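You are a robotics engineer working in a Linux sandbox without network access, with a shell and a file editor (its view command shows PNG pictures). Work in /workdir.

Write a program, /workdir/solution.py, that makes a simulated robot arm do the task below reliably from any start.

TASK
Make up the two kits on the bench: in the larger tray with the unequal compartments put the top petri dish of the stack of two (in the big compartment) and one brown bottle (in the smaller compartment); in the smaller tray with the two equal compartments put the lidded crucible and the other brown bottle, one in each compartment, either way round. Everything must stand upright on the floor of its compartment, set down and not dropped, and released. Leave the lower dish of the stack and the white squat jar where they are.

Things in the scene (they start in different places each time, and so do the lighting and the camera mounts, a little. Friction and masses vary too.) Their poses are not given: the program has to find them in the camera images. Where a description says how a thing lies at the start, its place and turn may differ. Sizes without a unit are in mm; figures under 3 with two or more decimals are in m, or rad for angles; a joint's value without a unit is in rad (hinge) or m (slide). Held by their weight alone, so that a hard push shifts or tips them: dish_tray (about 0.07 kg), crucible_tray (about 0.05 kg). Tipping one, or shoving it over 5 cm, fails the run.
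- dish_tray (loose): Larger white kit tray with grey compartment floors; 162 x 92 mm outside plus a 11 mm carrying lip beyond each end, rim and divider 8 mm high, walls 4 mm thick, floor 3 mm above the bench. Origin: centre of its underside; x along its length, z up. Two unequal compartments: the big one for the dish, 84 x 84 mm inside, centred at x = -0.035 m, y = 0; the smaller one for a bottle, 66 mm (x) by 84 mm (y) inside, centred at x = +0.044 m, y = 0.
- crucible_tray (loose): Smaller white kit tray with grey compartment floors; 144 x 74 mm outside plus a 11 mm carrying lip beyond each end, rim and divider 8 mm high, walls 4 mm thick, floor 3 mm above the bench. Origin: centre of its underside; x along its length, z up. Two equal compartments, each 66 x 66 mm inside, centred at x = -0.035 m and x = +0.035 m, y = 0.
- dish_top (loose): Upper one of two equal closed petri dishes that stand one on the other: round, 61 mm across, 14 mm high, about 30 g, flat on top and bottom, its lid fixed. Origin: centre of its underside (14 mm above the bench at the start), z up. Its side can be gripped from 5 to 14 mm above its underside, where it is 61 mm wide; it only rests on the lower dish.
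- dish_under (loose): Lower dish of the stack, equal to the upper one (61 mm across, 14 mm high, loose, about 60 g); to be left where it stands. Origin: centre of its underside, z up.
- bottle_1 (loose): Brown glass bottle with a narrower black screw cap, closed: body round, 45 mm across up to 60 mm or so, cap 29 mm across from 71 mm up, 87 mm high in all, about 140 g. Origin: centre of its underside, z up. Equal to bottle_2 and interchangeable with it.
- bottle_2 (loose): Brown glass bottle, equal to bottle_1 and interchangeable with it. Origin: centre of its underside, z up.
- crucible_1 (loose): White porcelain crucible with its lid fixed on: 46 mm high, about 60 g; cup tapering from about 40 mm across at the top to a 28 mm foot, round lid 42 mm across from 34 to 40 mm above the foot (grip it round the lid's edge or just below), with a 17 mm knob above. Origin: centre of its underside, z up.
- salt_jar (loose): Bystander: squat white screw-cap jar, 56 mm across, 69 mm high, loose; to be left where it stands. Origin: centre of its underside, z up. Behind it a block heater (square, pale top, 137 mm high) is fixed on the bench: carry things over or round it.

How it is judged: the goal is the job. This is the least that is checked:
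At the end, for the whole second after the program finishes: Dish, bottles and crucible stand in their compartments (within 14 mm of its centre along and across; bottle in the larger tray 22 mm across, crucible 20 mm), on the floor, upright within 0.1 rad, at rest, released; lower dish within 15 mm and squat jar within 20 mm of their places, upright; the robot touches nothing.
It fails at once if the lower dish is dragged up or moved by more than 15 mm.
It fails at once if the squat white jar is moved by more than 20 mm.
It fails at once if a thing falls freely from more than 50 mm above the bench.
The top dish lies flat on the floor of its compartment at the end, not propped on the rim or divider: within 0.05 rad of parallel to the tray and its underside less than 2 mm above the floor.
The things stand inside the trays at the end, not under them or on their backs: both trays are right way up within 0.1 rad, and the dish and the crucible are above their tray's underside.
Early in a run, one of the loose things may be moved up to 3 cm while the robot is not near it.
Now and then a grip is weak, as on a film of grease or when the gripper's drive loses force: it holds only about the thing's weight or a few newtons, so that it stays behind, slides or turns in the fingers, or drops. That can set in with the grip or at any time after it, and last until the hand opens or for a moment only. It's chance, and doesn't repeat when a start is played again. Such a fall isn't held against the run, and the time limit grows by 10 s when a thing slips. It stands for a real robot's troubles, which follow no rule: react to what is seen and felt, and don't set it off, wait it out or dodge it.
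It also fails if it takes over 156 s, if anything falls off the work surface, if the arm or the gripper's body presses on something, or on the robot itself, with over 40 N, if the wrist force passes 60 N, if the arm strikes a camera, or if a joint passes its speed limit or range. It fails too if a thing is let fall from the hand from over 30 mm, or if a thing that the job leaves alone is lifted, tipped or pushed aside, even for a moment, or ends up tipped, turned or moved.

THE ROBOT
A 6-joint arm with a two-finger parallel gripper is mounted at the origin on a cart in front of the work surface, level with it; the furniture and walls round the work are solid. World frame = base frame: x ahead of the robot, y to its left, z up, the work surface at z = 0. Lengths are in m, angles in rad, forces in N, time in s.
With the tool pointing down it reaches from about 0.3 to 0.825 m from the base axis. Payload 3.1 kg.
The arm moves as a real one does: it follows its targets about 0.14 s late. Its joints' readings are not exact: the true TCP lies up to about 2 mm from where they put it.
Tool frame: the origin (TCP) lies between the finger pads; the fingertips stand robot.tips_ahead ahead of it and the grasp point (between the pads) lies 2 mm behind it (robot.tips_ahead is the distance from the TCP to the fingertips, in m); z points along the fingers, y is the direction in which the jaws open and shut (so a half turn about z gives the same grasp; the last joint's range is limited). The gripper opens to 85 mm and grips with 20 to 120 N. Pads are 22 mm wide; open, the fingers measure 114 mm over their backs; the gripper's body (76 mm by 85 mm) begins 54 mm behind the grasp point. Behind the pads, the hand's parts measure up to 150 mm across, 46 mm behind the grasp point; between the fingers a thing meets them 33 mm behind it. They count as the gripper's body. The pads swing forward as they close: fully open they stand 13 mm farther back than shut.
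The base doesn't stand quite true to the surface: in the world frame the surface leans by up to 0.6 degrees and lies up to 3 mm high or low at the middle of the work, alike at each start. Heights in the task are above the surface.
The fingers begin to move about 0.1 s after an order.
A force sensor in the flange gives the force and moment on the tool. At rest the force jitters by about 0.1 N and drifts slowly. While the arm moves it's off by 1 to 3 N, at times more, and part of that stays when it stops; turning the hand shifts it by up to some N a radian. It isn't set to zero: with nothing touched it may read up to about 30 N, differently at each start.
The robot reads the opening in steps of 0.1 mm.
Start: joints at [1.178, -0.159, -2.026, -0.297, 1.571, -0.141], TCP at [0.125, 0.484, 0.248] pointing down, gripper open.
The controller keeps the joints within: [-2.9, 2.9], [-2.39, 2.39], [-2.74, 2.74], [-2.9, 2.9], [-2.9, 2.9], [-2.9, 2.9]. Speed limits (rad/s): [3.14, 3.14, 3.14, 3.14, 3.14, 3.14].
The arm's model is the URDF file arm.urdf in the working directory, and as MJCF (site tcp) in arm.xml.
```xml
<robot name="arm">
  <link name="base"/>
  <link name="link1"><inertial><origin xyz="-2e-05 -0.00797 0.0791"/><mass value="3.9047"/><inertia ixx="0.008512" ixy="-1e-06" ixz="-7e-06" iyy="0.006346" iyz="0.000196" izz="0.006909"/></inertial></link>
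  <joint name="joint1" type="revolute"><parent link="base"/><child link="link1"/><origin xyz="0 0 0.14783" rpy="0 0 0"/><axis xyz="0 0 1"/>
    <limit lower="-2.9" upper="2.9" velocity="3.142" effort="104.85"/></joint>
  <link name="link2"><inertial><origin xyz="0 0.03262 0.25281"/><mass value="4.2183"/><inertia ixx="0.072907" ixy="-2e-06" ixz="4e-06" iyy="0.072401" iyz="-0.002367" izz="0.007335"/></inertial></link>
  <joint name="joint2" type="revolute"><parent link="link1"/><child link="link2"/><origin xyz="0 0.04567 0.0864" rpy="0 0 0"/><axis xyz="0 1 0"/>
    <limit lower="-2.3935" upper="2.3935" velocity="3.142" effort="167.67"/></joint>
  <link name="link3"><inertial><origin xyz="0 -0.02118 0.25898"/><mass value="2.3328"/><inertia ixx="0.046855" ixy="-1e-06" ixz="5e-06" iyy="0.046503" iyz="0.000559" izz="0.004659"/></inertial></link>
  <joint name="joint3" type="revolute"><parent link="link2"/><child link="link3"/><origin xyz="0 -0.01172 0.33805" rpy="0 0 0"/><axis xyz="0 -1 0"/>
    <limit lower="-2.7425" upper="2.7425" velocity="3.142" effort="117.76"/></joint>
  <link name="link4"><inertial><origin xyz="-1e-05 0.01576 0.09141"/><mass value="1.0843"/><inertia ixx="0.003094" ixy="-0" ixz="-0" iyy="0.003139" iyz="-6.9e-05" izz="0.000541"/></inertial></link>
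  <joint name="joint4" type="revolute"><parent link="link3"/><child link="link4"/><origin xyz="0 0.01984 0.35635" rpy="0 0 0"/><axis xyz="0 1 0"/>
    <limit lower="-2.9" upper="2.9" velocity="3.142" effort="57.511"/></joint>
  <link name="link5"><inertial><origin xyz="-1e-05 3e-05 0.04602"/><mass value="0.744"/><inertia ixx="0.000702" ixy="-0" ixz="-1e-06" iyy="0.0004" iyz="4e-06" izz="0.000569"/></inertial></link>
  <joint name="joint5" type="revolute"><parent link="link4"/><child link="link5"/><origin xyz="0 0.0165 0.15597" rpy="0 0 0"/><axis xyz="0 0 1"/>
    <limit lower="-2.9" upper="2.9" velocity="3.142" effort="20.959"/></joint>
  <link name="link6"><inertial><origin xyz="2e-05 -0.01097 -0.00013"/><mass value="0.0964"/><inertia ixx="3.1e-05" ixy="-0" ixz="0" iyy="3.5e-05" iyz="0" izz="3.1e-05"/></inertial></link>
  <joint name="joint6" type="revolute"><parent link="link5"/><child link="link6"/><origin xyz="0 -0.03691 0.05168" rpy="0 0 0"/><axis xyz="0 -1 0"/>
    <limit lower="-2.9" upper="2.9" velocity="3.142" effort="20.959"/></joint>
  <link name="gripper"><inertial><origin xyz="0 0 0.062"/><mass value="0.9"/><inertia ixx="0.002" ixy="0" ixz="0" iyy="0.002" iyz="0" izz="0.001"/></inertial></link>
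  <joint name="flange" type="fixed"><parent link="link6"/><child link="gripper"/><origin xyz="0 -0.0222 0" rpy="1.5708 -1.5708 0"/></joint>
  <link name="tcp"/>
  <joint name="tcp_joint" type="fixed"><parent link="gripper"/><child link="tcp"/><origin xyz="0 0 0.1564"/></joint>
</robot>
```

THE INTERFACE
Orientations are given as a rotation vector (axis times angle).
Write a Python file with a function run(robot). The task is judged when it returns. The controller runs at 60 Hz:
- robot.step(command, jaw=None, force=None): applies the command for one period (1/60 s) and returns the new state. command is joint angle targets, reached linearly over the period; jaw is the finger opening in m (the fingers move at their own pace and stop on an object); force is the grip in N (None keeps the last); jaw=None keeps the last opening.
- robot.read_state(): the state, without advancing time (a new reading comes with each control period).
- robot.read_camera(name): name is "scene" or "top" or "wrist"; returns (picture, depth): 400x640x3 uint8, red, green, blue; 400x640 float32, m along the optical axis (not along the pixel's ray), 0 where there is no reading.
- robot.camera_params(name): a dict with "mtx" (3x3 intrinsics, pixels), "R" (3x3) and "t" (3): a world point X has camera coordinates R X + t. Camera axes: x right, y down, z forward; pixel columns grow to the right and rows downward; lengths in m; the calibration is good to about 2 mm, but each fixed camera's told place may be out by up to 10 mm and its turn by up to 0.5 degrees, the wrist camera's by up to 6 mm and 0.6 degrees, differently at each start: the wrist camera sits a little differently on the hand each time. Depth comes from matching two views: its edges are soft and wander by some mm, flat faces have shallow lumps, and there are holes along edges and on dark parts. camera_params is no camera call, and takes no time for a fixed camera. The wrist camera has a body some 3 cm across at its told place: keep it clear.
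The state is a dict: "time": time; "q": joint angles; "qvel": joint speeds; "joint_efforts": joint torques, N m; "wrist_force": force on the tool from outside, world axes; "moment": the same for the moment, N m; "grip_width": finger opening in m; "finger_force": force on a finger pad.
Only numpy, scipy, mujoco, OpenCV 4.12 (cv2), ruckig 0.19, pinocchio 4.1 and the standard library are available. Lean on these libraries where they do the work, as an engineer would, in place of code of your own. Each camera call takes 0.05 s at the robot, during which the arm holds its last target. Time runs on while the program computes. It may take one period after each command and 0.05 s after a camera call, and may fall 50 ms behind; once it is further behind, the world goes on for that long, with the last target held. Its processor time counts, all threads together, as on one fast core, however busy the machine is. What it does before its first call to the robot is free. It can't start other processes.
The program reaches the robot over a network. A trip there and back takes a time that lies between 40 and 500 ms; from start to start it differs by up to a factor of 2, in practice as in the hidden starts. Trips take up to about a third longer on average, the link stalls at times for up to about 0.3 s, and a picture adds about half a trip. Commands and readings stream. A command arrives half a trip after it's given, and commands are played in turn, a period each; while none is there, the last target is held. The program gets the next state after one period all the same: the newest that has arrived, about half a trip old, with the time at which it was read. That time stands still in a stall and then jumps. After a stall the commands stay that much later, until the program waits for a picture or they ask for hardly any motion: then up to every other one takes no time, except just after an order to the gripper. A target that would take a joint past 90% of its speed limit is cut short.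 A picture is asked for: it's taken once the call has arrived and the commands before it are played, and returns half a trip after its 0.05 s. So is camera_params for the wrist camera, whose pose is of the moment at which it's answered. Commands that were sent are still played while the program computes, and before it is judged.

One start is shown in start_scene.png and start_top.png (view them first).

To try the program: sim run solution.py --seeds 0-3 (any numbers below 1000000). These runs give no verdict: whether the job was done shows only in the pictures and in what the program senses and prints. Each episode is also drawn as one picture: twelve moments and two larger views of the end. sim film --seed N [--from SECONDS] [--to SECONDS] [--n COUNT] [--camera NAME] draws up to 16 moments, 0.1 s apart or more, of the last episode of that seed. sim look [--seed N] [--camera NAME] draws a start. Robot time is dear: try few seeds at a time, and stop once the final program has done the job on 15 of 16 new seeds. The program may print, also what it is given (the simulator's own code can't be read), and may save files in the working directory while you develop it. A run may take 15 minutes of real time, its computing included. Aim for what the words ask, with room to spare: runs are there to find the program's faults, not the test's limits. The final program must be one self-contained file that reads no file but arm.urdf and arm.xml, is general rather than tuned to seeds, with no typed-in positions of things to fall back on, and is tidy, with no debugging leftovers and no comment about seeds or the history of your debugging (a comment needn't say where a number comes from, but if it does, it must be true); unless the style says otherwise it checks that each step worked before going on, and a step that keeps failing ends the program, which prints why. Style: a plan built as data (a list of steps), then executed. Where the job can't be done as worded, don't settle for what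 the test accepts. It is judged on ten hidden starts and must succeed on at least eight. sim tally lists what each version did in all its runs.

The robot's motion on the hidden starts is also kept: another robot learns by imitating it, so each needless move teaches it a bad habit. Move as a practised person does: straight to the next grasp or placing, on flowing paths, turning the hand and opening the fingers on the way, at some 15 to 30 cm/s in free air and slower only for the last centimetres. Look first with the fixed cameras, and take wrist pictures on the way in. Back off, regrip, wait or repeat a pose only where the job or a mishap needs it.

View /workdir/start_scene.png

View /workdir/start_top.png

```bash
cd /workdir; ls -la; cat arm.xml; sim --help; nproc; python -V
```

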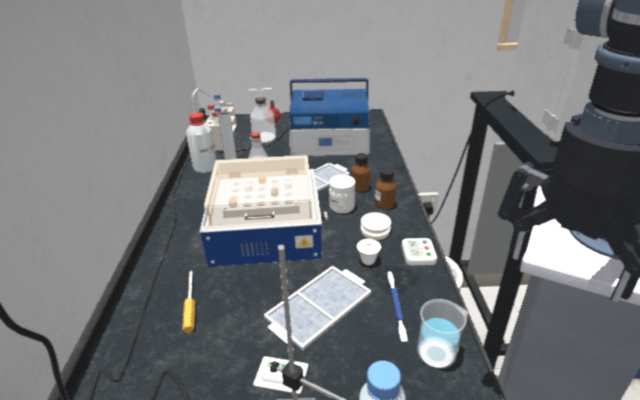

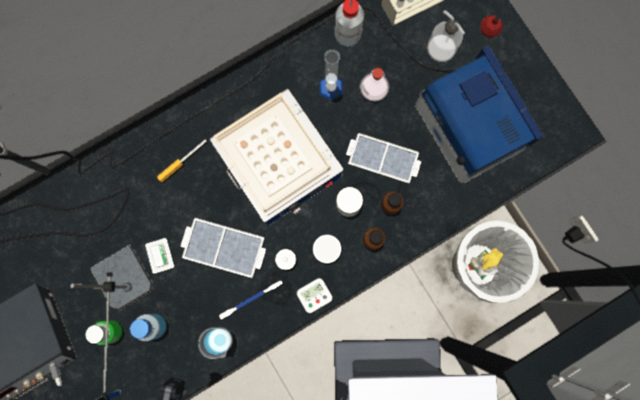

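```text
total 732
drwxr-xr-x  3 agent agent   4096 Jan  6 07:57 .
drwxr-xr-x 23 root  root    4096 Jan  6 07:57 ..
-rw-r--r--  1 agent agent   3044 Jan  1  1970 arm.urdf
-rw-r--r--  1 agent agent   2083 Jan  1  1970 arm.xml
drwxr-xr-x  2 agent agent   4096 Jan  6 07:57 pics
-rw-r--r--  1 agent agent 339006 Jan  1  1970 start_scene.png
-rw-r--r--  1 agent agent 388351 Jan  1  1970 start_top.png
<mujoco model="arm">
  <compiler angle="radian" eulerseq="XYZ"/>
  <worldbody>
    <body name="link1" pos="0 0 0.14783" euler="0 0 0">
      <joint name="joint1" axis="0 0 1" range="-2.9 2.9" armature="0.502"/>
      <inertial pos="-2e-05 -0.00797 0.0791" mass="3.9047" fullinertia="0.008512 0.006346 0.006909 -1e-06 -7e-06 0.000196"/>
      <body name="link2" pos="0 0.04567 0.0864" euler="0 0 0">
        <joint name="joint2" axis="0 1 0" range="-2.3935 2.3935" armature="0.965"/>
        <inertial pos="0 0.03262 0.25281" mass="4.2183" fullinertia="0.072907 0.072401 0.007335 -2e-06 4e-06 -0.002367"/>
        <body name="link3" pos="0 -0.01172 0.33805" euler="0 0 0">
          <joint name="joint3" axis="0 -1 0" range="-2.7425 2.7425" armature="0.447"/>
          <inertial pos="0 -0.02118 0.25898" mass="2.3328" fullinertia="0.046855 0.046503 0.004659 -1e-06 5e-06 0.000559"/>
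          <body name="link4" pos="0 0.01984 0.35635" euler="0 0 0">
            <joint name="joint4" axis="0 1 0" range="-2.9 2.9" armature="0.0941"/>
            <inertial pos="-1e-05 0.01576 0.09141" mass="1.0843" fullinertia="0.003094 0.003139 0.000541 -0 -0 -6.9e-05"/>
            <body name="link5" pos="0 0.0165 0.15597" euler="0 0 0">
              <joint name="joint5" axis="0 0 1" range="-2.9 2.9" armature="0.0243"/>
              <inertial pos="-1e-05 3e-05 0.04602" mass="0.744" fullinertia="0.000702 0.0004 0.000569 -0 -1e-06 4e-06"/>
              <body name="link6" pos="0 -0.03691 0.05168" euler="0 0 0">
                <joint name="joint6" axis="0 -1 0" range="-2.9 2.9" armature="0.018"/>
                <inertial pos="2e-05 -0.01097 -0.00013" mass="0.0964" fullinertia="3.1e-05 3.5e-05 3.1e-05 -0 0 0"/>
                <body name="gripper" pos="0 -0.0222 0" euler="1.5708 -1.5708 0">
                  <inertial pos="0 0 0.062" mass="0.9" diaginertia="0.002 0.002 0.001"/>
                  <site name="tcp" pos="0 0 0.1564"/>
                </body>
              </body>
            </body>
          </body>
        </body>
      </body>
    </body>
  </worldbody>
</mujoco>usage: sim [-h] {run,look,film,tally} ...

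positional arguments:
  {run,look,film,tally}

options:
  -h, --help            show this help message and exit
4
Python 3.13.15
```

```bash
cd /workdir; for c in run look film tally; do sim $c --help; done; ls pics; python -c "import matplotlib; print('mpl')"; pip list 2>/dev/null
```

```bash
cd /workdir; for s in 1 2 3 4 5 6; do sim look --seed $s --camera top; done; sim look --seed 1 --camera wrist; sim look --seed 1; ls pics
```

```text
usage: sim run [-h] [--seeds SEEDS] [--film] program

positional arguments:
  program

options:
  -h, --help     show this help message and exit
  --seeds SEEDS
  --film
usage: sim look [-h] [--seed SEED] [--camera CAMERA]

options:
  -h, --help       show this help message and exit
  --seed SEED
  --camera CAMERA
usage: sim film [-h] [--seed SEED] [--from START] [--to STOP] [--n N]
                [--camera CAMERA]

options:
  -h, --help       show this help message and exit
  --seed SEED
  --from START
  --to STOP
  --n N
  --camera CAMERA
usage: sim tally [-h] [program]

positional arguments:
  program

options:
  -h, --help  show this help message and exit
Traceback (most recent call last):
  File "<string>", line 1, in <module>
    import matplotlib; print('mpl')
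    ^^^^^^^^^^^^^^^^^
ModuleNotFoundError: No module named 'matplotlib'
```

```text
picture: /workdir/pics/look_1.png
picture: /workdir/pics/look_2.png
picture: /workdir/pics/look_3.png
picture: /workdir/pics/look_4.png
picture: /workdir/pics/look_5.png
picture: /workdir/pics/look_6.png
picture: /workdir/pics/look_7.png
picture: /workdir/pics/look_8.png
look_1.png
look_2.png
look_3.png
look_4.png
look_5.png
look_6.png
look_7.png
look_8.png
```

```bash
cd /workdir; python -c "
import cv2,numpy as np
I=[cv2.imread(f'pics/look_{i}.png') for i in range(1,9)]
print([i.shape for i in I])
I=[cv2.resize(i,(640,400)) for i in I]
cv2.imwrite('pics/m.png',np.vstack([np.hstack(I[i:i+2]) for i in range(0,8,2)]))"
```

View /workdir/pics/m.png

```text
[(400, 640, 3), (400, 640, 3), (400, 640, 3), (400, 640, 3), (400, 640, 3), (400, 640, 3), (400, 640, 3), (400, 640, 3)]
```

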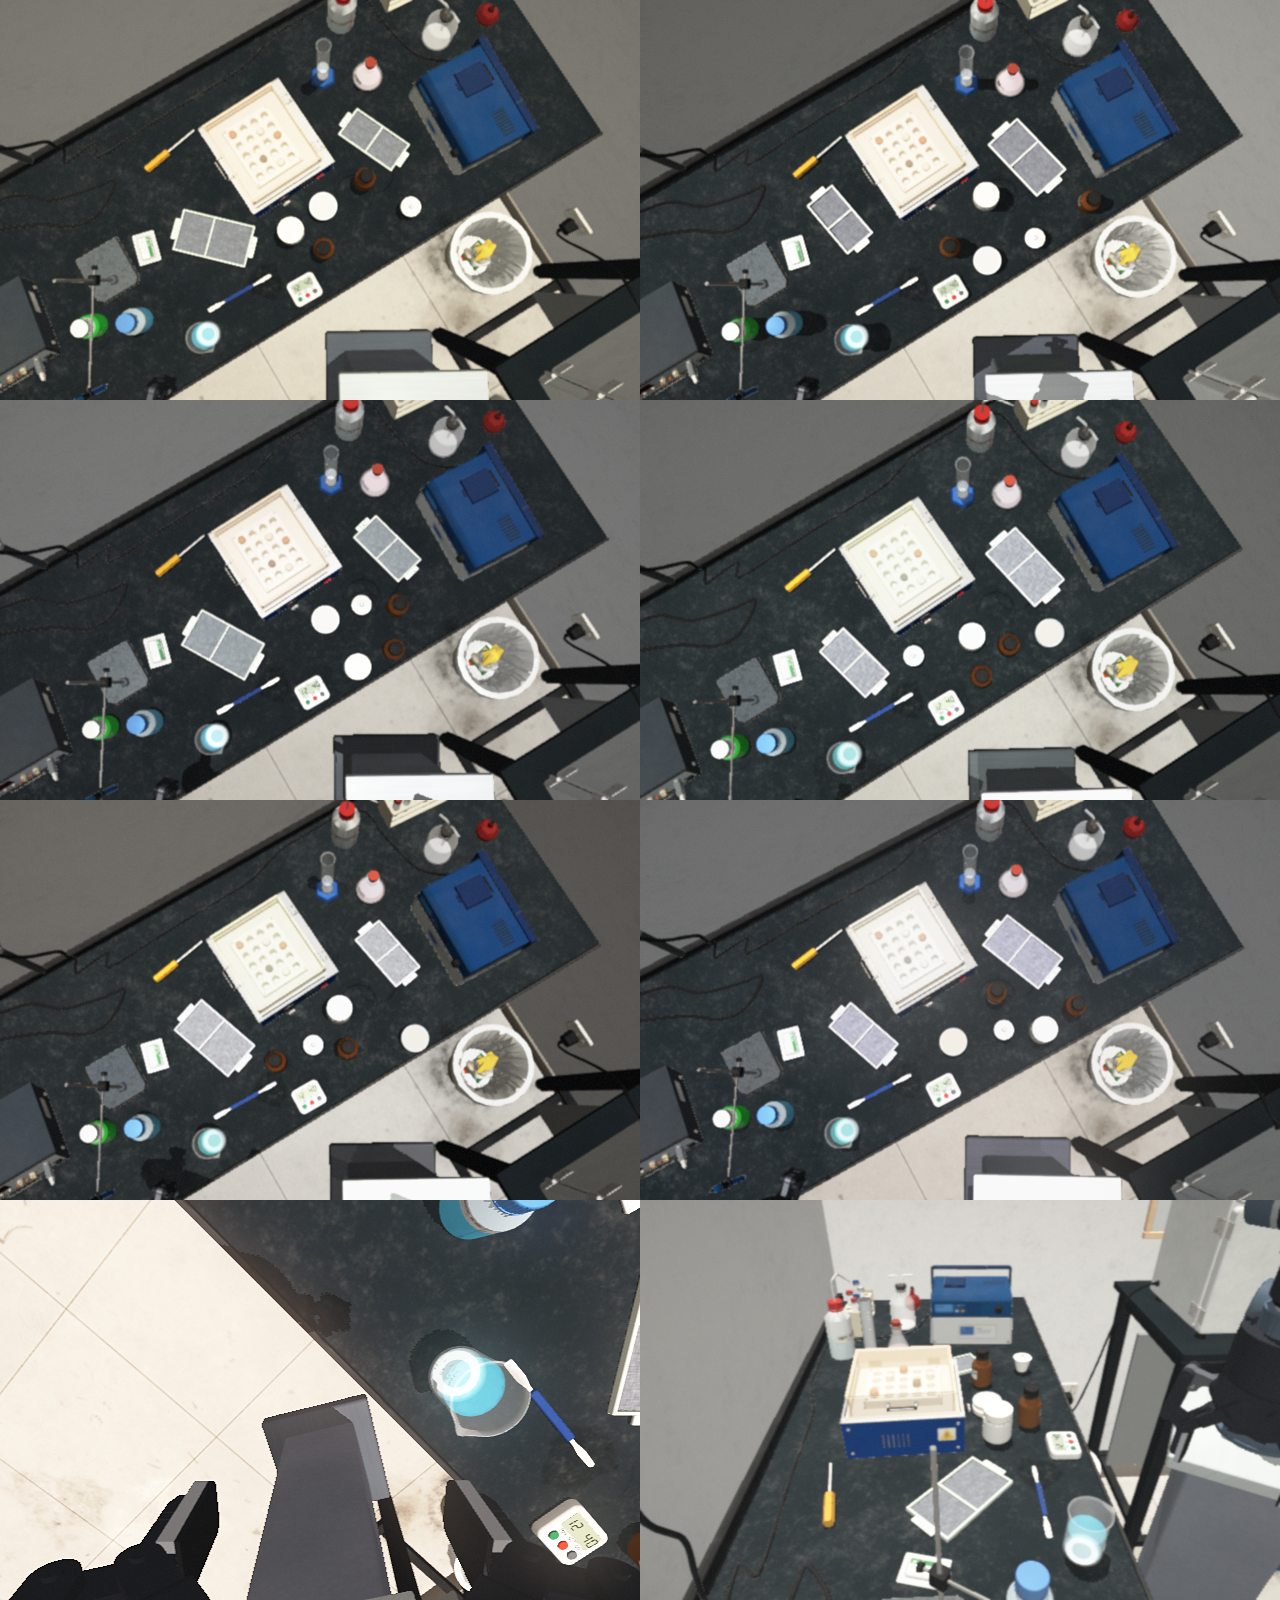

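```bash
cd /workdir; mkdir -p data; cat > probe.py <<'E'
import numpy as np, pickle, glob, time
def run(robot):
    d={}
    s=robot.read_state(); print(s, robot.tips_ahead, [a for a in dir(robot) if not a.startswith('_')])
    for n in ['top','scene','wrist']:
        t=robot.read_state()['time']
        d[n]=(*robot.read_camera(n), robot.camera_params(n))
        print(n,t,robot.read_state()['time'])
    d['top2']=(*robot.read_camera('top'), robot.camera_params('top'))
    d['s']=s
    k=len(glob.glob('/workdir/data/p*.pkl'))
    pickle.dump(d,open(f'/workdir/data/p{time.time_ns()}.pkl','wb'))
    for n in ['top','scene','wrist']:
        c=d[n][2]; print(n,c['mtx'].round(1).tolist(),(-c['R'].T@c['t']).round(4),c['R'].round(3).tolist())
E
time sim run probe.py --seeds 0-5; ls data
```

```text
seed 0: ran (2.38 s)
  peaks (forces smoothed over 0.04 s; joint_speed as a share of its limit): {'wrist_N': 0.07, 'joint_speed': 0.0}
  printed:
    {'time': 0.0, 'q': array([ 1.17910311, -0.1584961 , -2.03289584, -0.28942474,  1.57215781,
           -0.14102165]), 'qvel': array([ 0.0013897 , -0.00200602, -0.00393606, -0.00177501, -0.00350219,
           -0.00040638]), 'joint_efforts': array([-2.99618542e-02, -2.35928889e+01,  1.82470395e+01, -4.45397182e+00,
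           -9.59751891e-04,  1.05073594e-02]), 'wrist_force': array([  8.83909205,  16.78181306, -28.09633624]), 'moment': array([ 0.44794275, -0.54807608, -0.18507187]), 'finger_force': 0.0, 'grip_width': 0.085436} 0.017 ['PlanningError', 'camera_params', 'read_camera', 'read_state', 'step', 'tips_ahead']
    top 0.0 0.1833
    scene 0.1833 0.4167
    wrist 0.4167 0.775
    top [[613.0, 0.0, 322.3], [0.0, 613.0, 201.3], [0.0, 0.0, 1.0]] [0.3645 0.2162 1.3442] [[-0.0, -1.0, 0.003], [-0.99, -0.0, -0.138], [0.138, -0.003, -0.99]]
    scene [[436.8, 0.0, 322.1], [0.0, 436.8, 195.4], [0.0, 0.0, 1.0]] [0.1977 0.8492 0.5444] [[-0.911, -0.412, -0.016], [-0.221, 0.521, -0.824], [0.348, -0.748, -0.566]]
    wrist [[389.1, 0.0, 324.0], [0.0, 389.1, 201.5], [0.0, 0.0, 1.0]] [0.1366 0.559  0.3681] [[0.969, -0.248, -0.003], [-0.234, -0.919, 0.318], [-0.082, -0.307, -0.948]]
seed 1: ran (2.19 s)
  peaks (forces smoothed over 0.04 s; joint_speed as a share of its limit): {'wrist_N': 0.07, 'joint_speed': 0.0}
  printed:
    {'time': 0.0, 'q': array([ 1.1791132 , -0.15848686, -2.03290991, -0.28943478,  1.57216066,
           -0.14099497]), 'qvel': array([-0.00120383, -0.00017776, -0.00338291, -0.00037019,  0.0037148 ,
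            0.00286606]), 'joint_efforts': array([ -0.02429849, -23.62713526,  18.25996531,  -4.45009338,
             0.02789951,   0.02438106]), 'wrist_force': array([  2.44192251, -16.14612456,  -7.24900083]), 'moment': array([-0.1776422 ,  0.05763056, -0.1684487 ]), 'finger_force': 0.0, 'grip_width': 0.085436} 0.017 ['PlanningError', 'camera_params', 'read_camera', 'read_state', 'step', 'tips_ahead']
    top 0.0 0.15
    scene 0.15 0.3417
    wrist 0.3417 0.6417
    top [[613.0, 0.0, 322.3], [0.0, 613.0, 201.3], [0.0, 0.0, 1.0]] [0.3593 0.207  1.3366] [[-0.019, -1.0, 0.003], [-0.993, 0.019, -0.114], [0.114, -0.006, -0.993]]
    scene [[436.8, 0.0, 322.1], [0.0, 436.8, 195.4], [0.0, 0.0, 1.0]] [0.2156 0.8688 0.5432] [[-0.887, -0.461, -0.002], [-0.262, 0.507, -0.821], [0.38, -0.728, -0.57]]
    wrist [[389.1, 0.0, 324.0], [0.0, 389.1, 201.5], [0.0, 0.0, 1.0]] [0.1366 0.559  0.3681] [[0.969, -0.248, -0.003], [-0.234, -0.919, 0.318], [-0.082, -0.307, -0.948]]
seed 2: ran (2.68 s)
  peaks (forces smoothed over 0.04 s; joint_speed as a share of its limit): {'wrist_N': 0.07, 'joint_speed': 0.0}
  printed:
    {'time': 0.0, 'q': array([ 1.17912677, -0.15848651, -2.03290342, -0.28942568,  1.57214969,
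           -0.14098688]), 'qvel': array([-0.00167153, -0.00251936,  0.00220472,  0.00113908,  0.00189753,
           -0.00316411]), 'joint_efforts': array([-2.98680346e-02, -2.36501560e+01,  1.82460189e+01, -4.45449245e+00,
            1.40998044e-03, -1.87513935e-02]), 'wrist_force': array([ -0.66272602,  -6.03138048, -24.15077871]), 'moment': array([ 0.17367391,  0.3459847 , -0.08928742]), 'finger_force': 0.0, 'grip_width': 0.085436} 0.017 ['PlanningError', 'camera_params', 'read_camera', 'read_state', 'step', 'tips_ahead']
    top 0.0 0.2167
    scene 0.2167 0.5167
    wrist 0.5167 0.9833
    top [[613.0, 0.0, 322.3], [0.0, 613.0, 201.3], [0.0, 0.0, 1.0]] [0.3492 0.1976 1.37  ] [[-0.03, -1.0, -0.006], [-0.99, 0.03, -0.136], [0.136, 0.002, -0.991]]
    scene [[436.8, 0.0, 322.1], [0.0, 436.8, 195.4], [0.0, 0.0, 1.0]] [0.1918 0.8522 0.549 ] [[-0.894, -0.448, 0.004], [-0.261, 0.511, -0.819], [0.365, -0.733, -0.574]]
    wrist [[389.1, 0.0, 324.0], [0.0, 389.1, 201.5], [0.0, 0.0, 1.0]] [0.1366 0.559  0.3681] [[0.969, -0.248, -0.003], [-0.234, -0.919, 0.318], [-0.082, -0.307, -0.948]]
seed 3: ran (2.33 s)
  peaks (forces smoothed over 0.04 s; joint_speed as a share of its limit): {'wrist_N': 0.07, 'joint_speed': 0.0}
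  printed:
    {'time': 0.0, 'q': array([ 1.17911699, -0.15848832, -2.03291349, -0.28942682,  1.57217424,
           -0.14100029]), 'qvel': array([-0.00228917,  0.00103499,  0.00023019,  0.00188564, -0.00111589,
           -0.00228337]), 'joint_efforts': array([-5.17263276e-02, -2.36888332e+01,  1.82401353e+01, -4.42519277e+00,
            1.37338806e-02, -3.68428912e-03]), 'wrist_force': array([7.96596314, 0.08127967, 0.96523989]), 'moment': array([-0.0022112 , -0.10487078, -0.04919137]), 'finger_force': 0.0, 'grip_width': 0.085436} 0.017 ['PlanningError', 'camera_params', 'read_camera', 'read_state', 'step', 'tips_ahead']
    top 0.0 0.1667
    scene 0.1667 0.4
    wrist 0.4 0.75
    top [[613.0, 0.0, 322.3], [0.0, 613.0, 201.3], [0.0, 0.0, 1.0]] [0.3639 0.1975 1.364 ] [[-0.012, -1.0, -0.0], [-0.993, 0.012, -0.121], [0.121, -0.001, -0.993]]
    scene [[436.8, 0.0, 322.1], [0.0, 436.8, 195.4], [0.0, 0.0, 1.0]] [0.2027 0.8648 0.5535] [[-0.887, -0.461, 0.022], [-0.278, 0.495, -0.823], [0.369, -0.736, -0.567]]
    wrist [[389.1, 0.0, 324.0], [0.0, 389.1, 201.5], [0.0, 0.0, 1.0]] [0.1366 0.559  0.3681] [[0.969, -0.248, -0.003], [-0.234, -0.919, 0.318], [-0.082, -0.307, -0.948]]
seed 4: ran (2.74 s)
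  peaks (forces smoothed over 0.04 s; joint_speed as a share of its limit): {'wrist_N': 0.07, 'joint_speed': 0.0}
  printed:
    {'time': 0.0, 'q': array([ 1.17911557, -0.15848643, -2.03290627, -0.28941874,  1.57216277,
           -0.14100097]), 'qvel': array([-8.95647997e-04,  4.92183792e-05, -1.24702245e-03, -1.88818583e-03,
           -2.10600924e-03,  4.85751099e-04]), 'joint_efforts': array([-3.44225845e-02, -2.36704193e+01,  1.82400184e+01, -4.44413580e+00,
           -2.19459613e-02, -1.42304012e-02]), 'wrist_force': array([-19.95399024,  -1.77198767,  -5.97653358]), 'moment': array([ 0.01513502,  0.62409368, -0.2146951 ]), 'finger_force': 0.0, 'grip_width': 0.085436} 0.017 ['PlanningError', 'camera_params', 'read_camera', 'read_state', 'step', 'tips_ahead']
    top 0.0 0.2333
    scene 0.2333 0.55
    wrist 0.55 1.0417
    top [[613.0, 0.0, 322.3], [0.0, 613.0, 201.3], [0.0, 0.0, 1.0]] [0.3623 0.2046 1.3315] [[-0.035, -0.999, 0.005], [-0.989, 0.034, -0.14], [0.14, -0.01, -0.99]]
    scene [[436.8, 0.0, 322.1], [0.0, 436.8, 195.4], [0.0, 0.0, 1.0]] [0.2088 0.8744 0.5684] [[-0.894, -0.448, 0.012], [-0.268, 0.511, -0.817], [0.36, -0.733, -0.577]]
    wrist [[389.1, 0.0, 324.0], [0.0, 389.1, 201.5], [0.0, 0.0, 1.0]] [0.1366 0.559  0.3681] [[0.969, -0.248, -0.003], [-0.234, -0.919, 0.318], [-0.082, -0.307, -0.948]]
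seed 5: ran (2.46 s)
  peaks (forces smoothed over 0.04 s; joint_speed as a share of its limit): {'wrist_N': 0.07, 'joint_speed': 0.0}
  printed:
    {'time': 0.0, 'q': array([ 1.17911775, -0.15849712, -2.03290889, -0.2894422 ,  1.57216468,
           -0.14101364]), 'qvel': array([ 0.00053336,  0.00311926, -0.00200871, -0.00356151,  0.00078091,
           -0.00046535]), 'joint_efforts': array([-3.18393275e-02, -2.37182846e+01,  1.82138601e+01, -4.43209867e+00,
           -2.89553842e-02,  1.22195725e-02]), 'wrist_force': array([  3.75414879, -19.70744798,  -3.88453359]), 'moment': array([-1.15296519, -0.38432168,  0.82175163]), 'finger_force': 0.0, 'grip_width': 0.085436} 0.017 ['PlanningError', 'camera_params', 'read_camera', 'read_state', 'step', 'tips_ahead']
    top 0.0 0.1917
    scene 0.1917 0.4417
    wrist 0.4417 0.8333
    top [[613.0, 0.0, 322.3], [0.0, 613.0, 201.3], [0.0, 0.0, 1.0]] [0.338  0.2042 1.3627] [[-0.022, -1.0, 0.003], [-0.989, 0.022, -0.147], [0.147, -0.006, -0.989]]
    scene [[436.8, 0.0, 322.1], [0.0, 436.8, 195.4], [0.0, 0.0, 1.0]] [0.2065 0.8794 0.5439] [[-0.886, -0.464, -0.005], [-0.245, 0.478, -0.844], [0.393, -0.746, -0.537]]
    wrist [[389.1, 0.0, 324.0], [0.0, 389.1, 201.5], [0.0, 0.0, 1.0]] [0.1366 0.559  0.3681] [[0.969, -0.248, -0.003], [-0.234, -0.919, 0.318], [-0.082, -0.307, -0.948]]
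6 run
p1799222355775009402.pkl
p1799222356079492940.pkl
p1799222356692654668.pkl
p1799222357089914482.pkl
p1799222363515812038.pkl
p1799222364017702687.pkl

real	0m16.177s
user	0m0.025s
sys	0m0.016s
```

```bash
cd /workdir; cat > viz.py <<'E'
import numpy as np, cv2, pickle, glob
def cloud(dep,c):
    K=c['mtx']; v,u=np.mgrid[:400,:640]
    P=np.stack([(u-K[0,2])/K[0,0]*dep,(v-K[1,2])/K[1,1]*dep,dep],-1)
    return (P-c['t'])@c['R']
def hcol(z,ok,lo=-0.01,hi=0.15):
    im=cv2.applyColorMap((np.clip((z-lo)/(hi-lo),0,1)*255).astype(np.uint8),cv2.COLORMAP_TURBO); im[~ok]=0; return im
E
python - <<'E'
from viz import *
fs=sorted(glob.glob('data/p*.pkl'))
d=pickle.load(open(fs[0],'rb'))
rows=[]
for n in ['top','scene','wrist']:
    im,dep,c=d[n]; P=cloud(dep,c)
    a=np.hstack([im[...,::-1],hcol(P[...,2],dep>0)]); rows.append(a)
cv2.imwrite('pics/m.png',np.vstack(rows))
im,dep,c=d['top']; P=cloud(dep,c)
sl=np.s_[100:330,160:460]
a=np.vstack([cv2.resize(x[sl],None,fx=4,fy=4,interpolation=cv2.INTER_NEAREST) for x in (im[...,::-1],hcol(P[...,2],dep>0,-0.02,0.1))])
cv2.imwrite('pics/m2.png',a)
for f in fs:
    d=pickle.load(open(f,'rb'));c=d['top'][2];print(f,-c['R'].T@c['t'])
E
```

View /workdir/pics/m.png

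View /workdir/pics/m2.png

```text
data/p1799222355775009402.pkl [0.359273   0.20703099 1.33661069]
data/p1799222356079492940.pkl [0.36392649 0.19746022 1.36402191]
data/p1799222356692654668.pkl [0.34916118 0.19764683 1.36999713]
data/p1799222357089914482.pkl [0.36446901 0.21622387 1.34423869]
data/p1799222363515812038.pkl [0.33804485 0.20415843 1.36271819]
data/p1799222364017702687.pkl [0.36226641 0.20464873 1.3314541 ]
```

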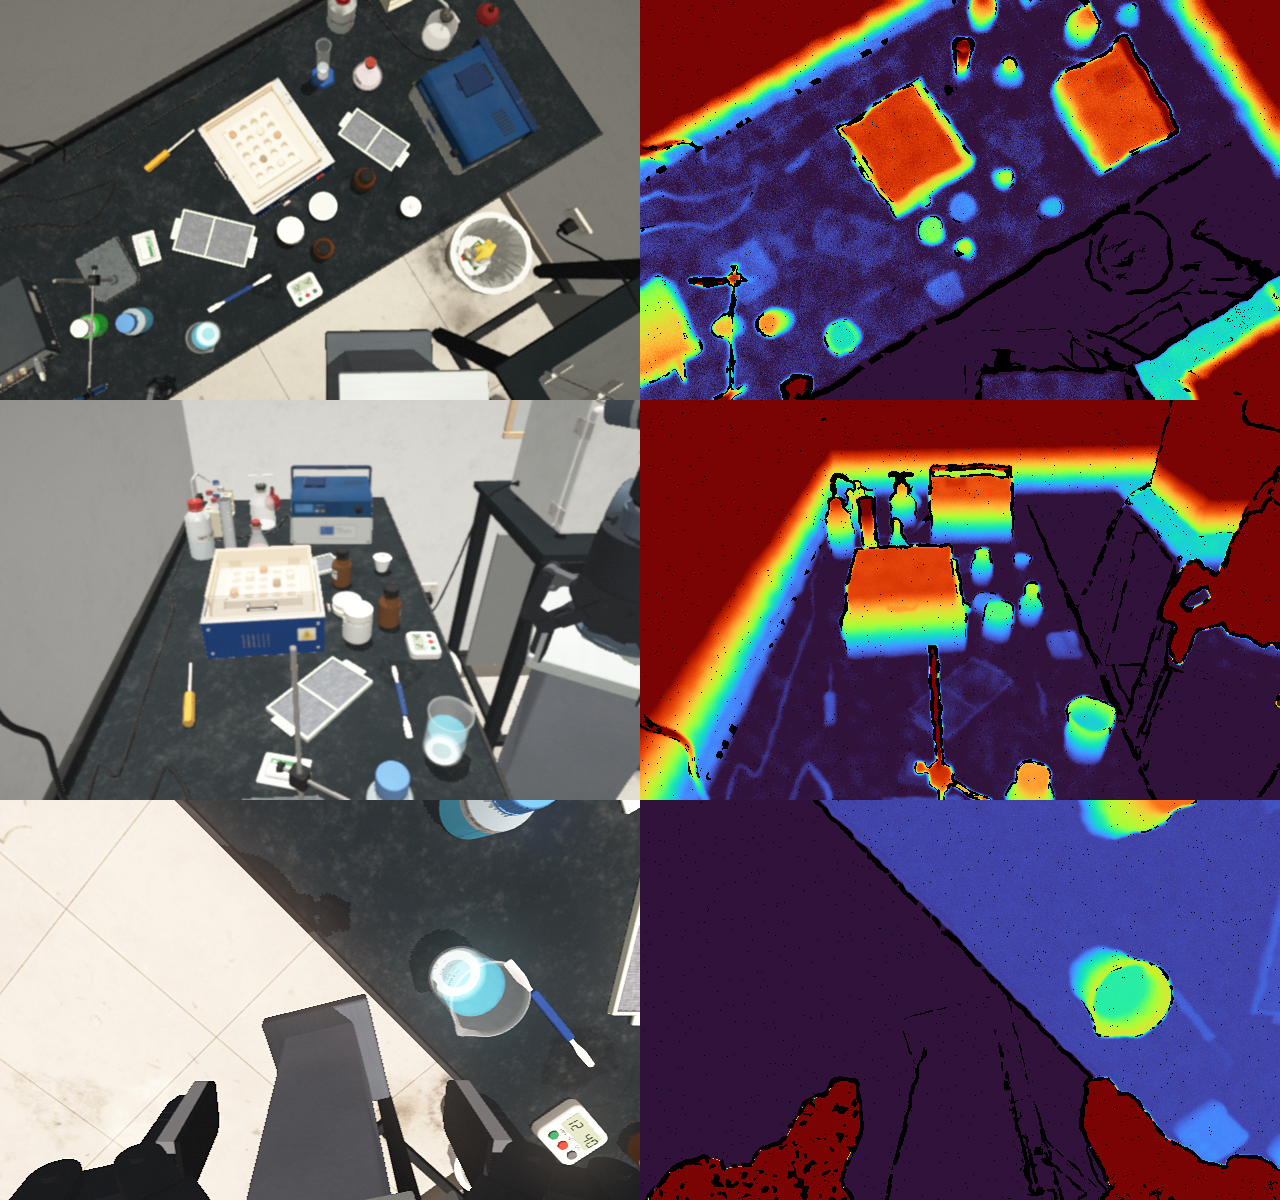

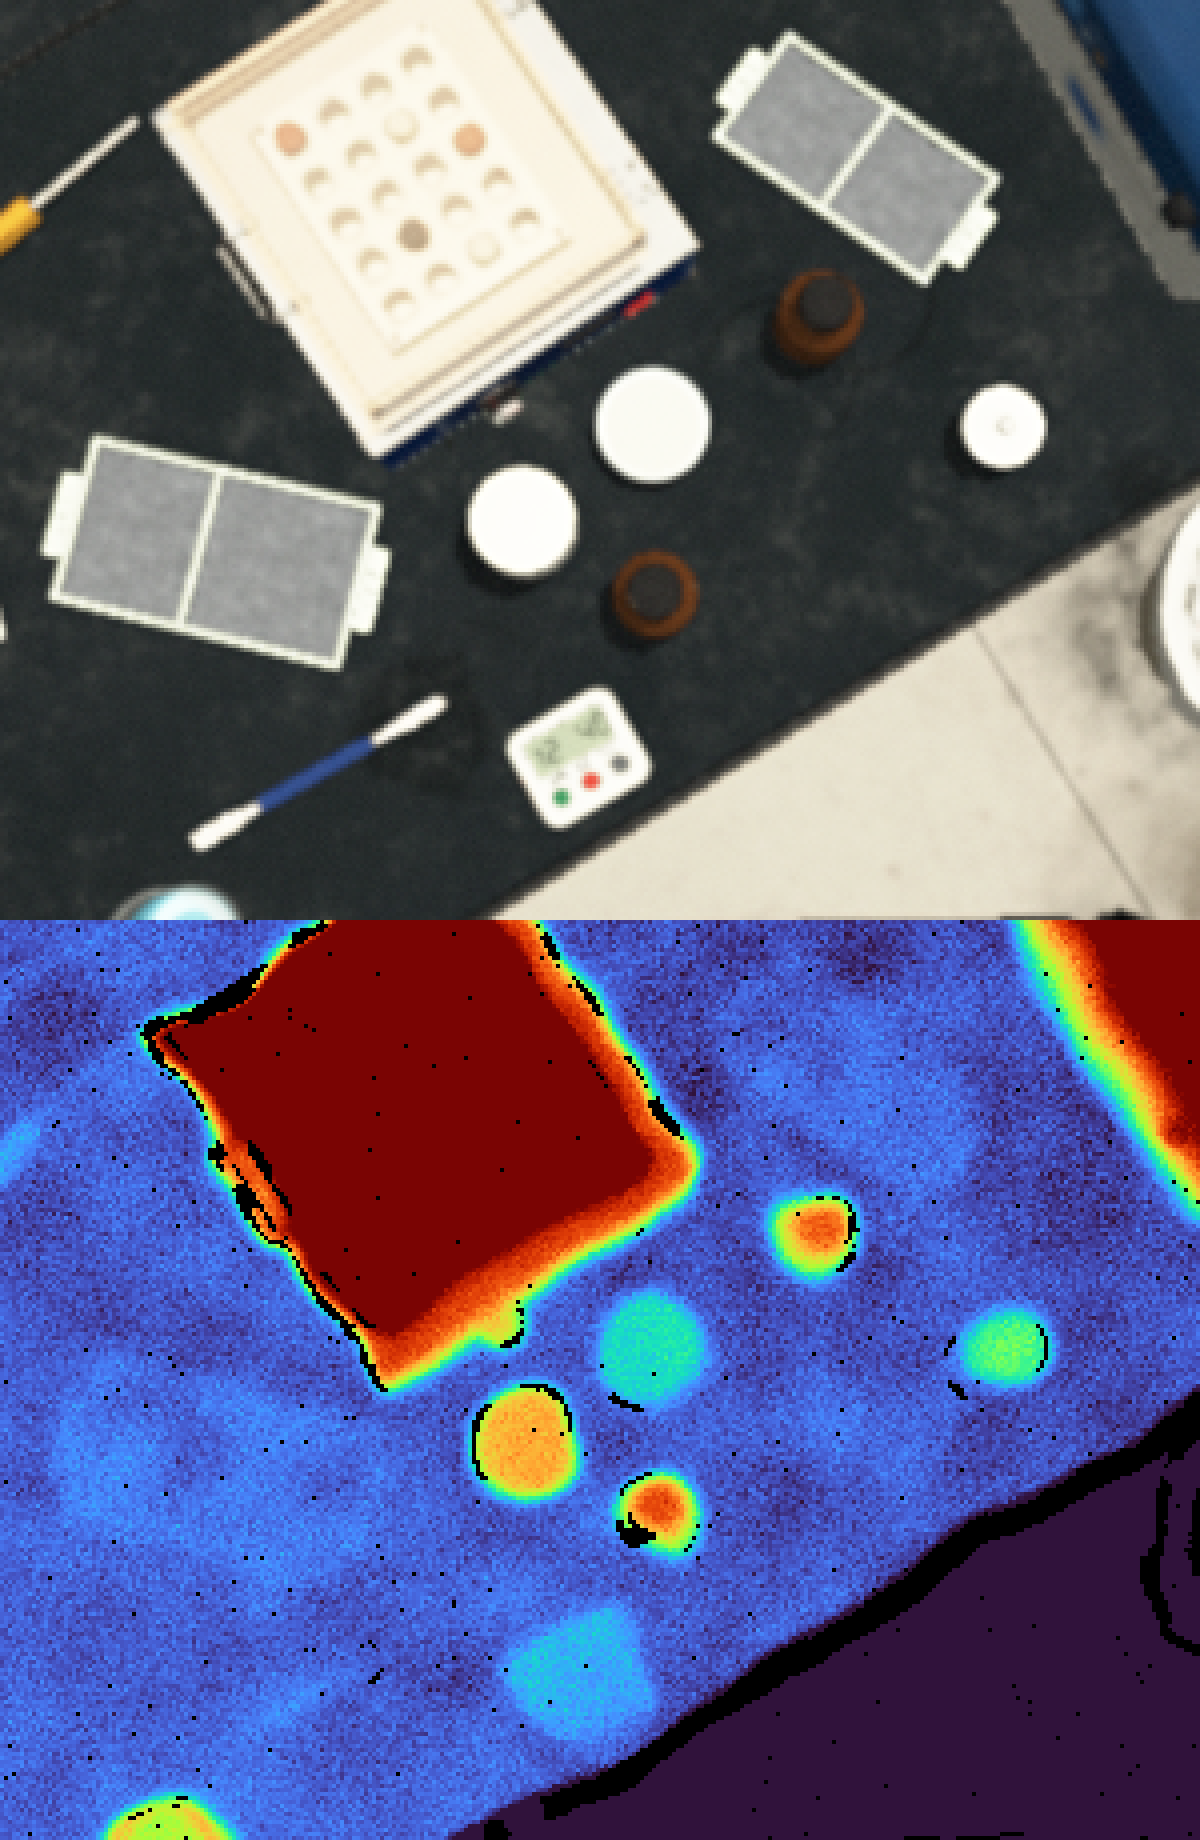

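```bash
cd /workdir; python - <<'E'
from viz import *
fs=sorted(glob.glob('data/p*.pkl'))
out=[]
for f in fs:
    d=pickle.load(open(f,'rb'))
    im,dep,c=d['top']; P=cloud(dep,c)
    s=0.0015
    X,Y=np.meshgrid(np.arange(0.9,0.1,-s),np.arange(0.65,-0.35,-s),indexing='ij')
    W=np.stack([X,Y,0*X+0.01],-1)@c['R'].T+c['t']; uv=(W@c['mtx'].T); uv=(uv[...,:2]/uv[...,2:]).astype(np.float32)
    o=cv2.remap(im[...,::-1].copy(),uv[...,0],uv[...,1],cv2.INTER_LINEAR)
    for x in np.arange(0.2,0.9,0.1):
        r=int((0.9-x)/s); cv2.line(o,(0,r),(700,r),(0,120,0),1); cv2.putText(o,f'{x:.1f}',(0,r),0,0.4,(0,255,255))
    for y in np.arange(-0.3,0.65,0.1):
        r=int((0.65-y)/s); cv2.line(o,(r,0),(r,700),(0,120,0),1); cv2.putText(o,f'{y:.1f}',(r,10),0,0.4,(0,255,255))
    out.append(o)
    # plane fits
    for n in ['top','scene','wrist']:
        im,dep,c=d[n]; P=cloud(dep,c)[dep>0]; P=P[(abs(P[:,2])<0.03)&(P[:,0]>0.25)]
        A=np.c_[P[:,0]-0.5,P[:,1]-0.15,np.ones(len(P))]; k=np.ones(len(P),bool)
        for th in (0.02,0.01,0.005,0.004):
            w=np.linalg.lstsq(A[k],P[k,2],rcond=None)[0]; k=abs(A@w-P[:,2])<th
        print(n,(w*1000).round(1),round(np.std((A@w-P[:,2])[k])*1000,2),end=' | ')
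    print()
cv2.imwrite('pics/m.png',np.vstack([np.hstack(out[i:i+2]) for i in (0,2,4)]))
E
```

View /workdir/pics/m.png

```text
top [-5.1  5.7 -8.1] 2.13 | scene [ -0.8   1.7 -10.3] 1.71 | wrist [ 2.8 -2.2  2.6] 1.0 | 
top [-6.  -7.3  4.1] 2.14 | scene [-0.5 -6.7 -1.4] 1.68 | wrist [ 1.8 -1.6  1.1] 1.06 | 
top [0.3 1.8 1.2] 2.15 | scene [  0.9   3.7 -11.4] 1.69 | wrist [ 6.1 -0.8  1.6] 0.89 | 
top [-3.7  0.6 -2.9] 2.14 | scene [-5.8  3.  -3.8] 1.69 | wrist [-6.8  0.2 -1.8] 0.89 | 
top [ -5.2  -1.1 -16.5] 2.15 | scene [-4.5 -5.6  0.4] 1.69 | wrist [ 4.9  0.4 -2.9] 0.94 | 
top [ -5.2   0.1 -18.3] 2.14 | scene [-6.2 -2.6  1.9] 1.68 | wrist [ 3.7 -2.2 -5. ] 1.08 |
```

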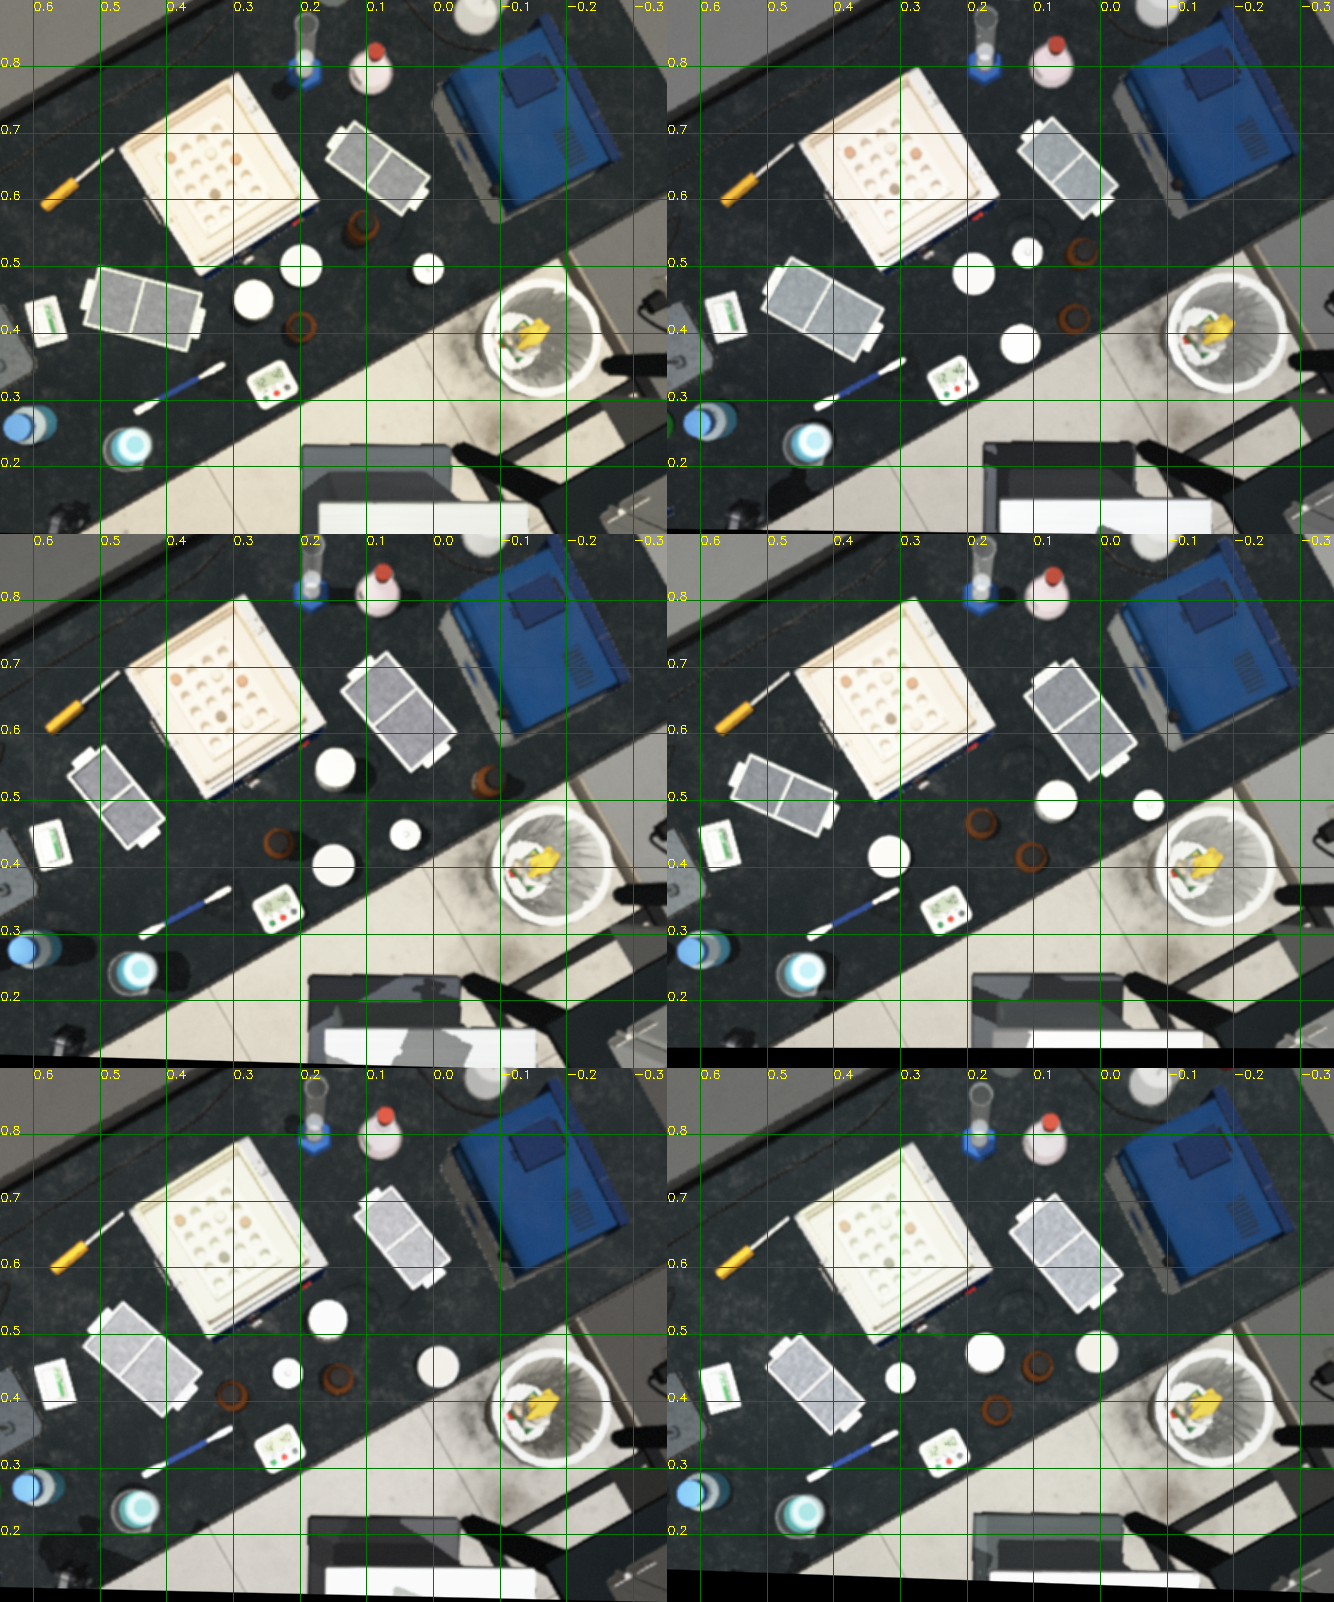

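```bash
cd /workdir; cat > probe2.py <<'E'
import numpy as np, pickle, time, mujoco
from scipy.spatial.transform import Rotation as Rot
M=mujoco.MjModel.from_xml_path('arm.xml'); D=mujoco.MjData(M)
def fk(q):
    D.qpos[:]=q; mujoco.mj_kinematics(M,D); return D.site_xpos[0].copy(), D.site_xmat[0].reshape(3,3).copy()
def ik(p,R,q):
    q=q.copy(); J=np.zeros((6,6))
    for _ in range(10):
        a,B=fk(q); e=np.r_[p-a,Rot.from_matrix(R@B.T).as_rotvec()]
        if np.abs(e).max()<1e-5: break
        mujoco.mj_comPos(M,D); mujoco.mj_jacSite(M,D,J[:3],J[3:],0); q+=np.linalg.solve(J,e)
    return q
def down(yaw,tilt=0): return (Rot.from_euler('z',yaw)*Rot.from_euler('x',np.pi)*Rot.from_euler('y',tilt)).as_matrix()
def run(robot):
    s=robot.read_state(); q=s['q'].copy(); p,R=fk(q); yaw=np.arctan2(R[1,0],R[0,0]); cur=np.r_[p,yaw,0]
    c=robot.camera_params('wrist'); print('tcp',p,yaw,'cam in tool',R.T@(-c['R'].T@c['t']-p),(R.T@c['R'].T).round(4))
    log=[];pics=[]
    def step(x,**k):
        nonlocal q,s
        q=ik(x[:3],down(x[3],x[4]),q); s=robot.step(q,**k); log.append((x.copy(),q.copy(),s))
    def go(x,T,hold=0.5,**k):
        nonlocal cur
        x=np.array(x,float); n=int(T*60)
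        for i in range(1,n+1):
            u=i/n; step(cur+(x-cur)*(10*u**3-15*u**4+6*u**5),**k)
        cur=x
        for i in range(int(hold*60)): step(cur)
    def pic(n='wrist'):
        a=robot.read_camera(n); st=robot.read_state(); pics.append((n,*a,robot.camera_params(n),st))
    pic('top');pic()
    y0=yaw
    go([0.45,0.17,0.2,y0,0],1.8);pic();pic('top')
    go([0.45,0.17,0.2,y0+1.5,0],1.2);pic()
    go([0.45,0.17,0.2,y0+3.0,0],1.2,jaw=0.05);pic()
    go([0.45,0.17,0.2,y0+1.5,0.4],1.2,jaw=0.085);pic()
    go([0.45,0.17,0.2,y0+1.5,-0.3],1.2);pic()
    go([0.45,0.1,0.13,y0+1.5,0],1.0);pic()
    go([0.62,0.06,0.15,y0+1.5,0],1.2);pic()
    go([0.5,0.45,0.19,y0+1.5,0],1.8);pic()
    go([0.37,0.36,0.15,y0+1.5,0],1.0);pic()
    for jaw,pt in ((0.0,(0.395,0.46)),(0.061,(0.395,0.46))):
        go([*pt,0.03,y0+2.3,0],1.2,jaw=jaw);pic()
        f0=s['wrist_force'][2]
        while s['wrist_force'][2]-f0<6 and cur[2]>0.0:
            cur[2]-=0.006/60; step(cur)
        print('touch',jaw,cur,fk(s['q'])[0],s['wrist_force'][2]-f0)
        for i in range(30): step(cur)
        print('held',fk(s['q'])[0],s['wrist_force'][2]-f0); pic()
    go([*pt,0.1,y0+2.3,0],1.0)
    pickle.dump((log,pics),open('/workdir/data/cal.pkl','wb'))
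E
sim run probe2.py --seeds 0
```

```text
seed 0: ran (35.63 s, 0.09 s of it while the program computed)
  peaks (forces smoothed over 0.04 s; joint_speed as a share of its limit): {'wrist_N': 45.54, 'joint_speed': 0.72}
  printed:
    tcp [0.12230619 0.48100928 0.24307589] 1.320134564093192 cam in tool [ 0.0773876 -0.0059357 -0.1260789] [[ 2.000e-04 -9.524e-01 -3.049e-01]
     [ 1.000e+00  2.000e-04 -0.000e+00]
     [ 1.000e-04 -3.049e-01  9.524e-01]]
    touch 0.0 [0.395      0.46       0.0134     3.62013456 0.        ] [0.39529705 0.46033778 0.01561482] 8.291409151489695
    held [0.39535462 0.46043446 0.01553821] 22.564646579605594
    touch 0.061 [0.395      0.46       0.0076     3.62013456 0.        ] [0.39508337 0.45987544 0.01040231] 6.537926197068433
    held [0.39522888 0.46003874 0.0101449 ] 32.50413685663672
seed 0 drawn, picture: /workdir/pics/film_7_0.png
1 run
```

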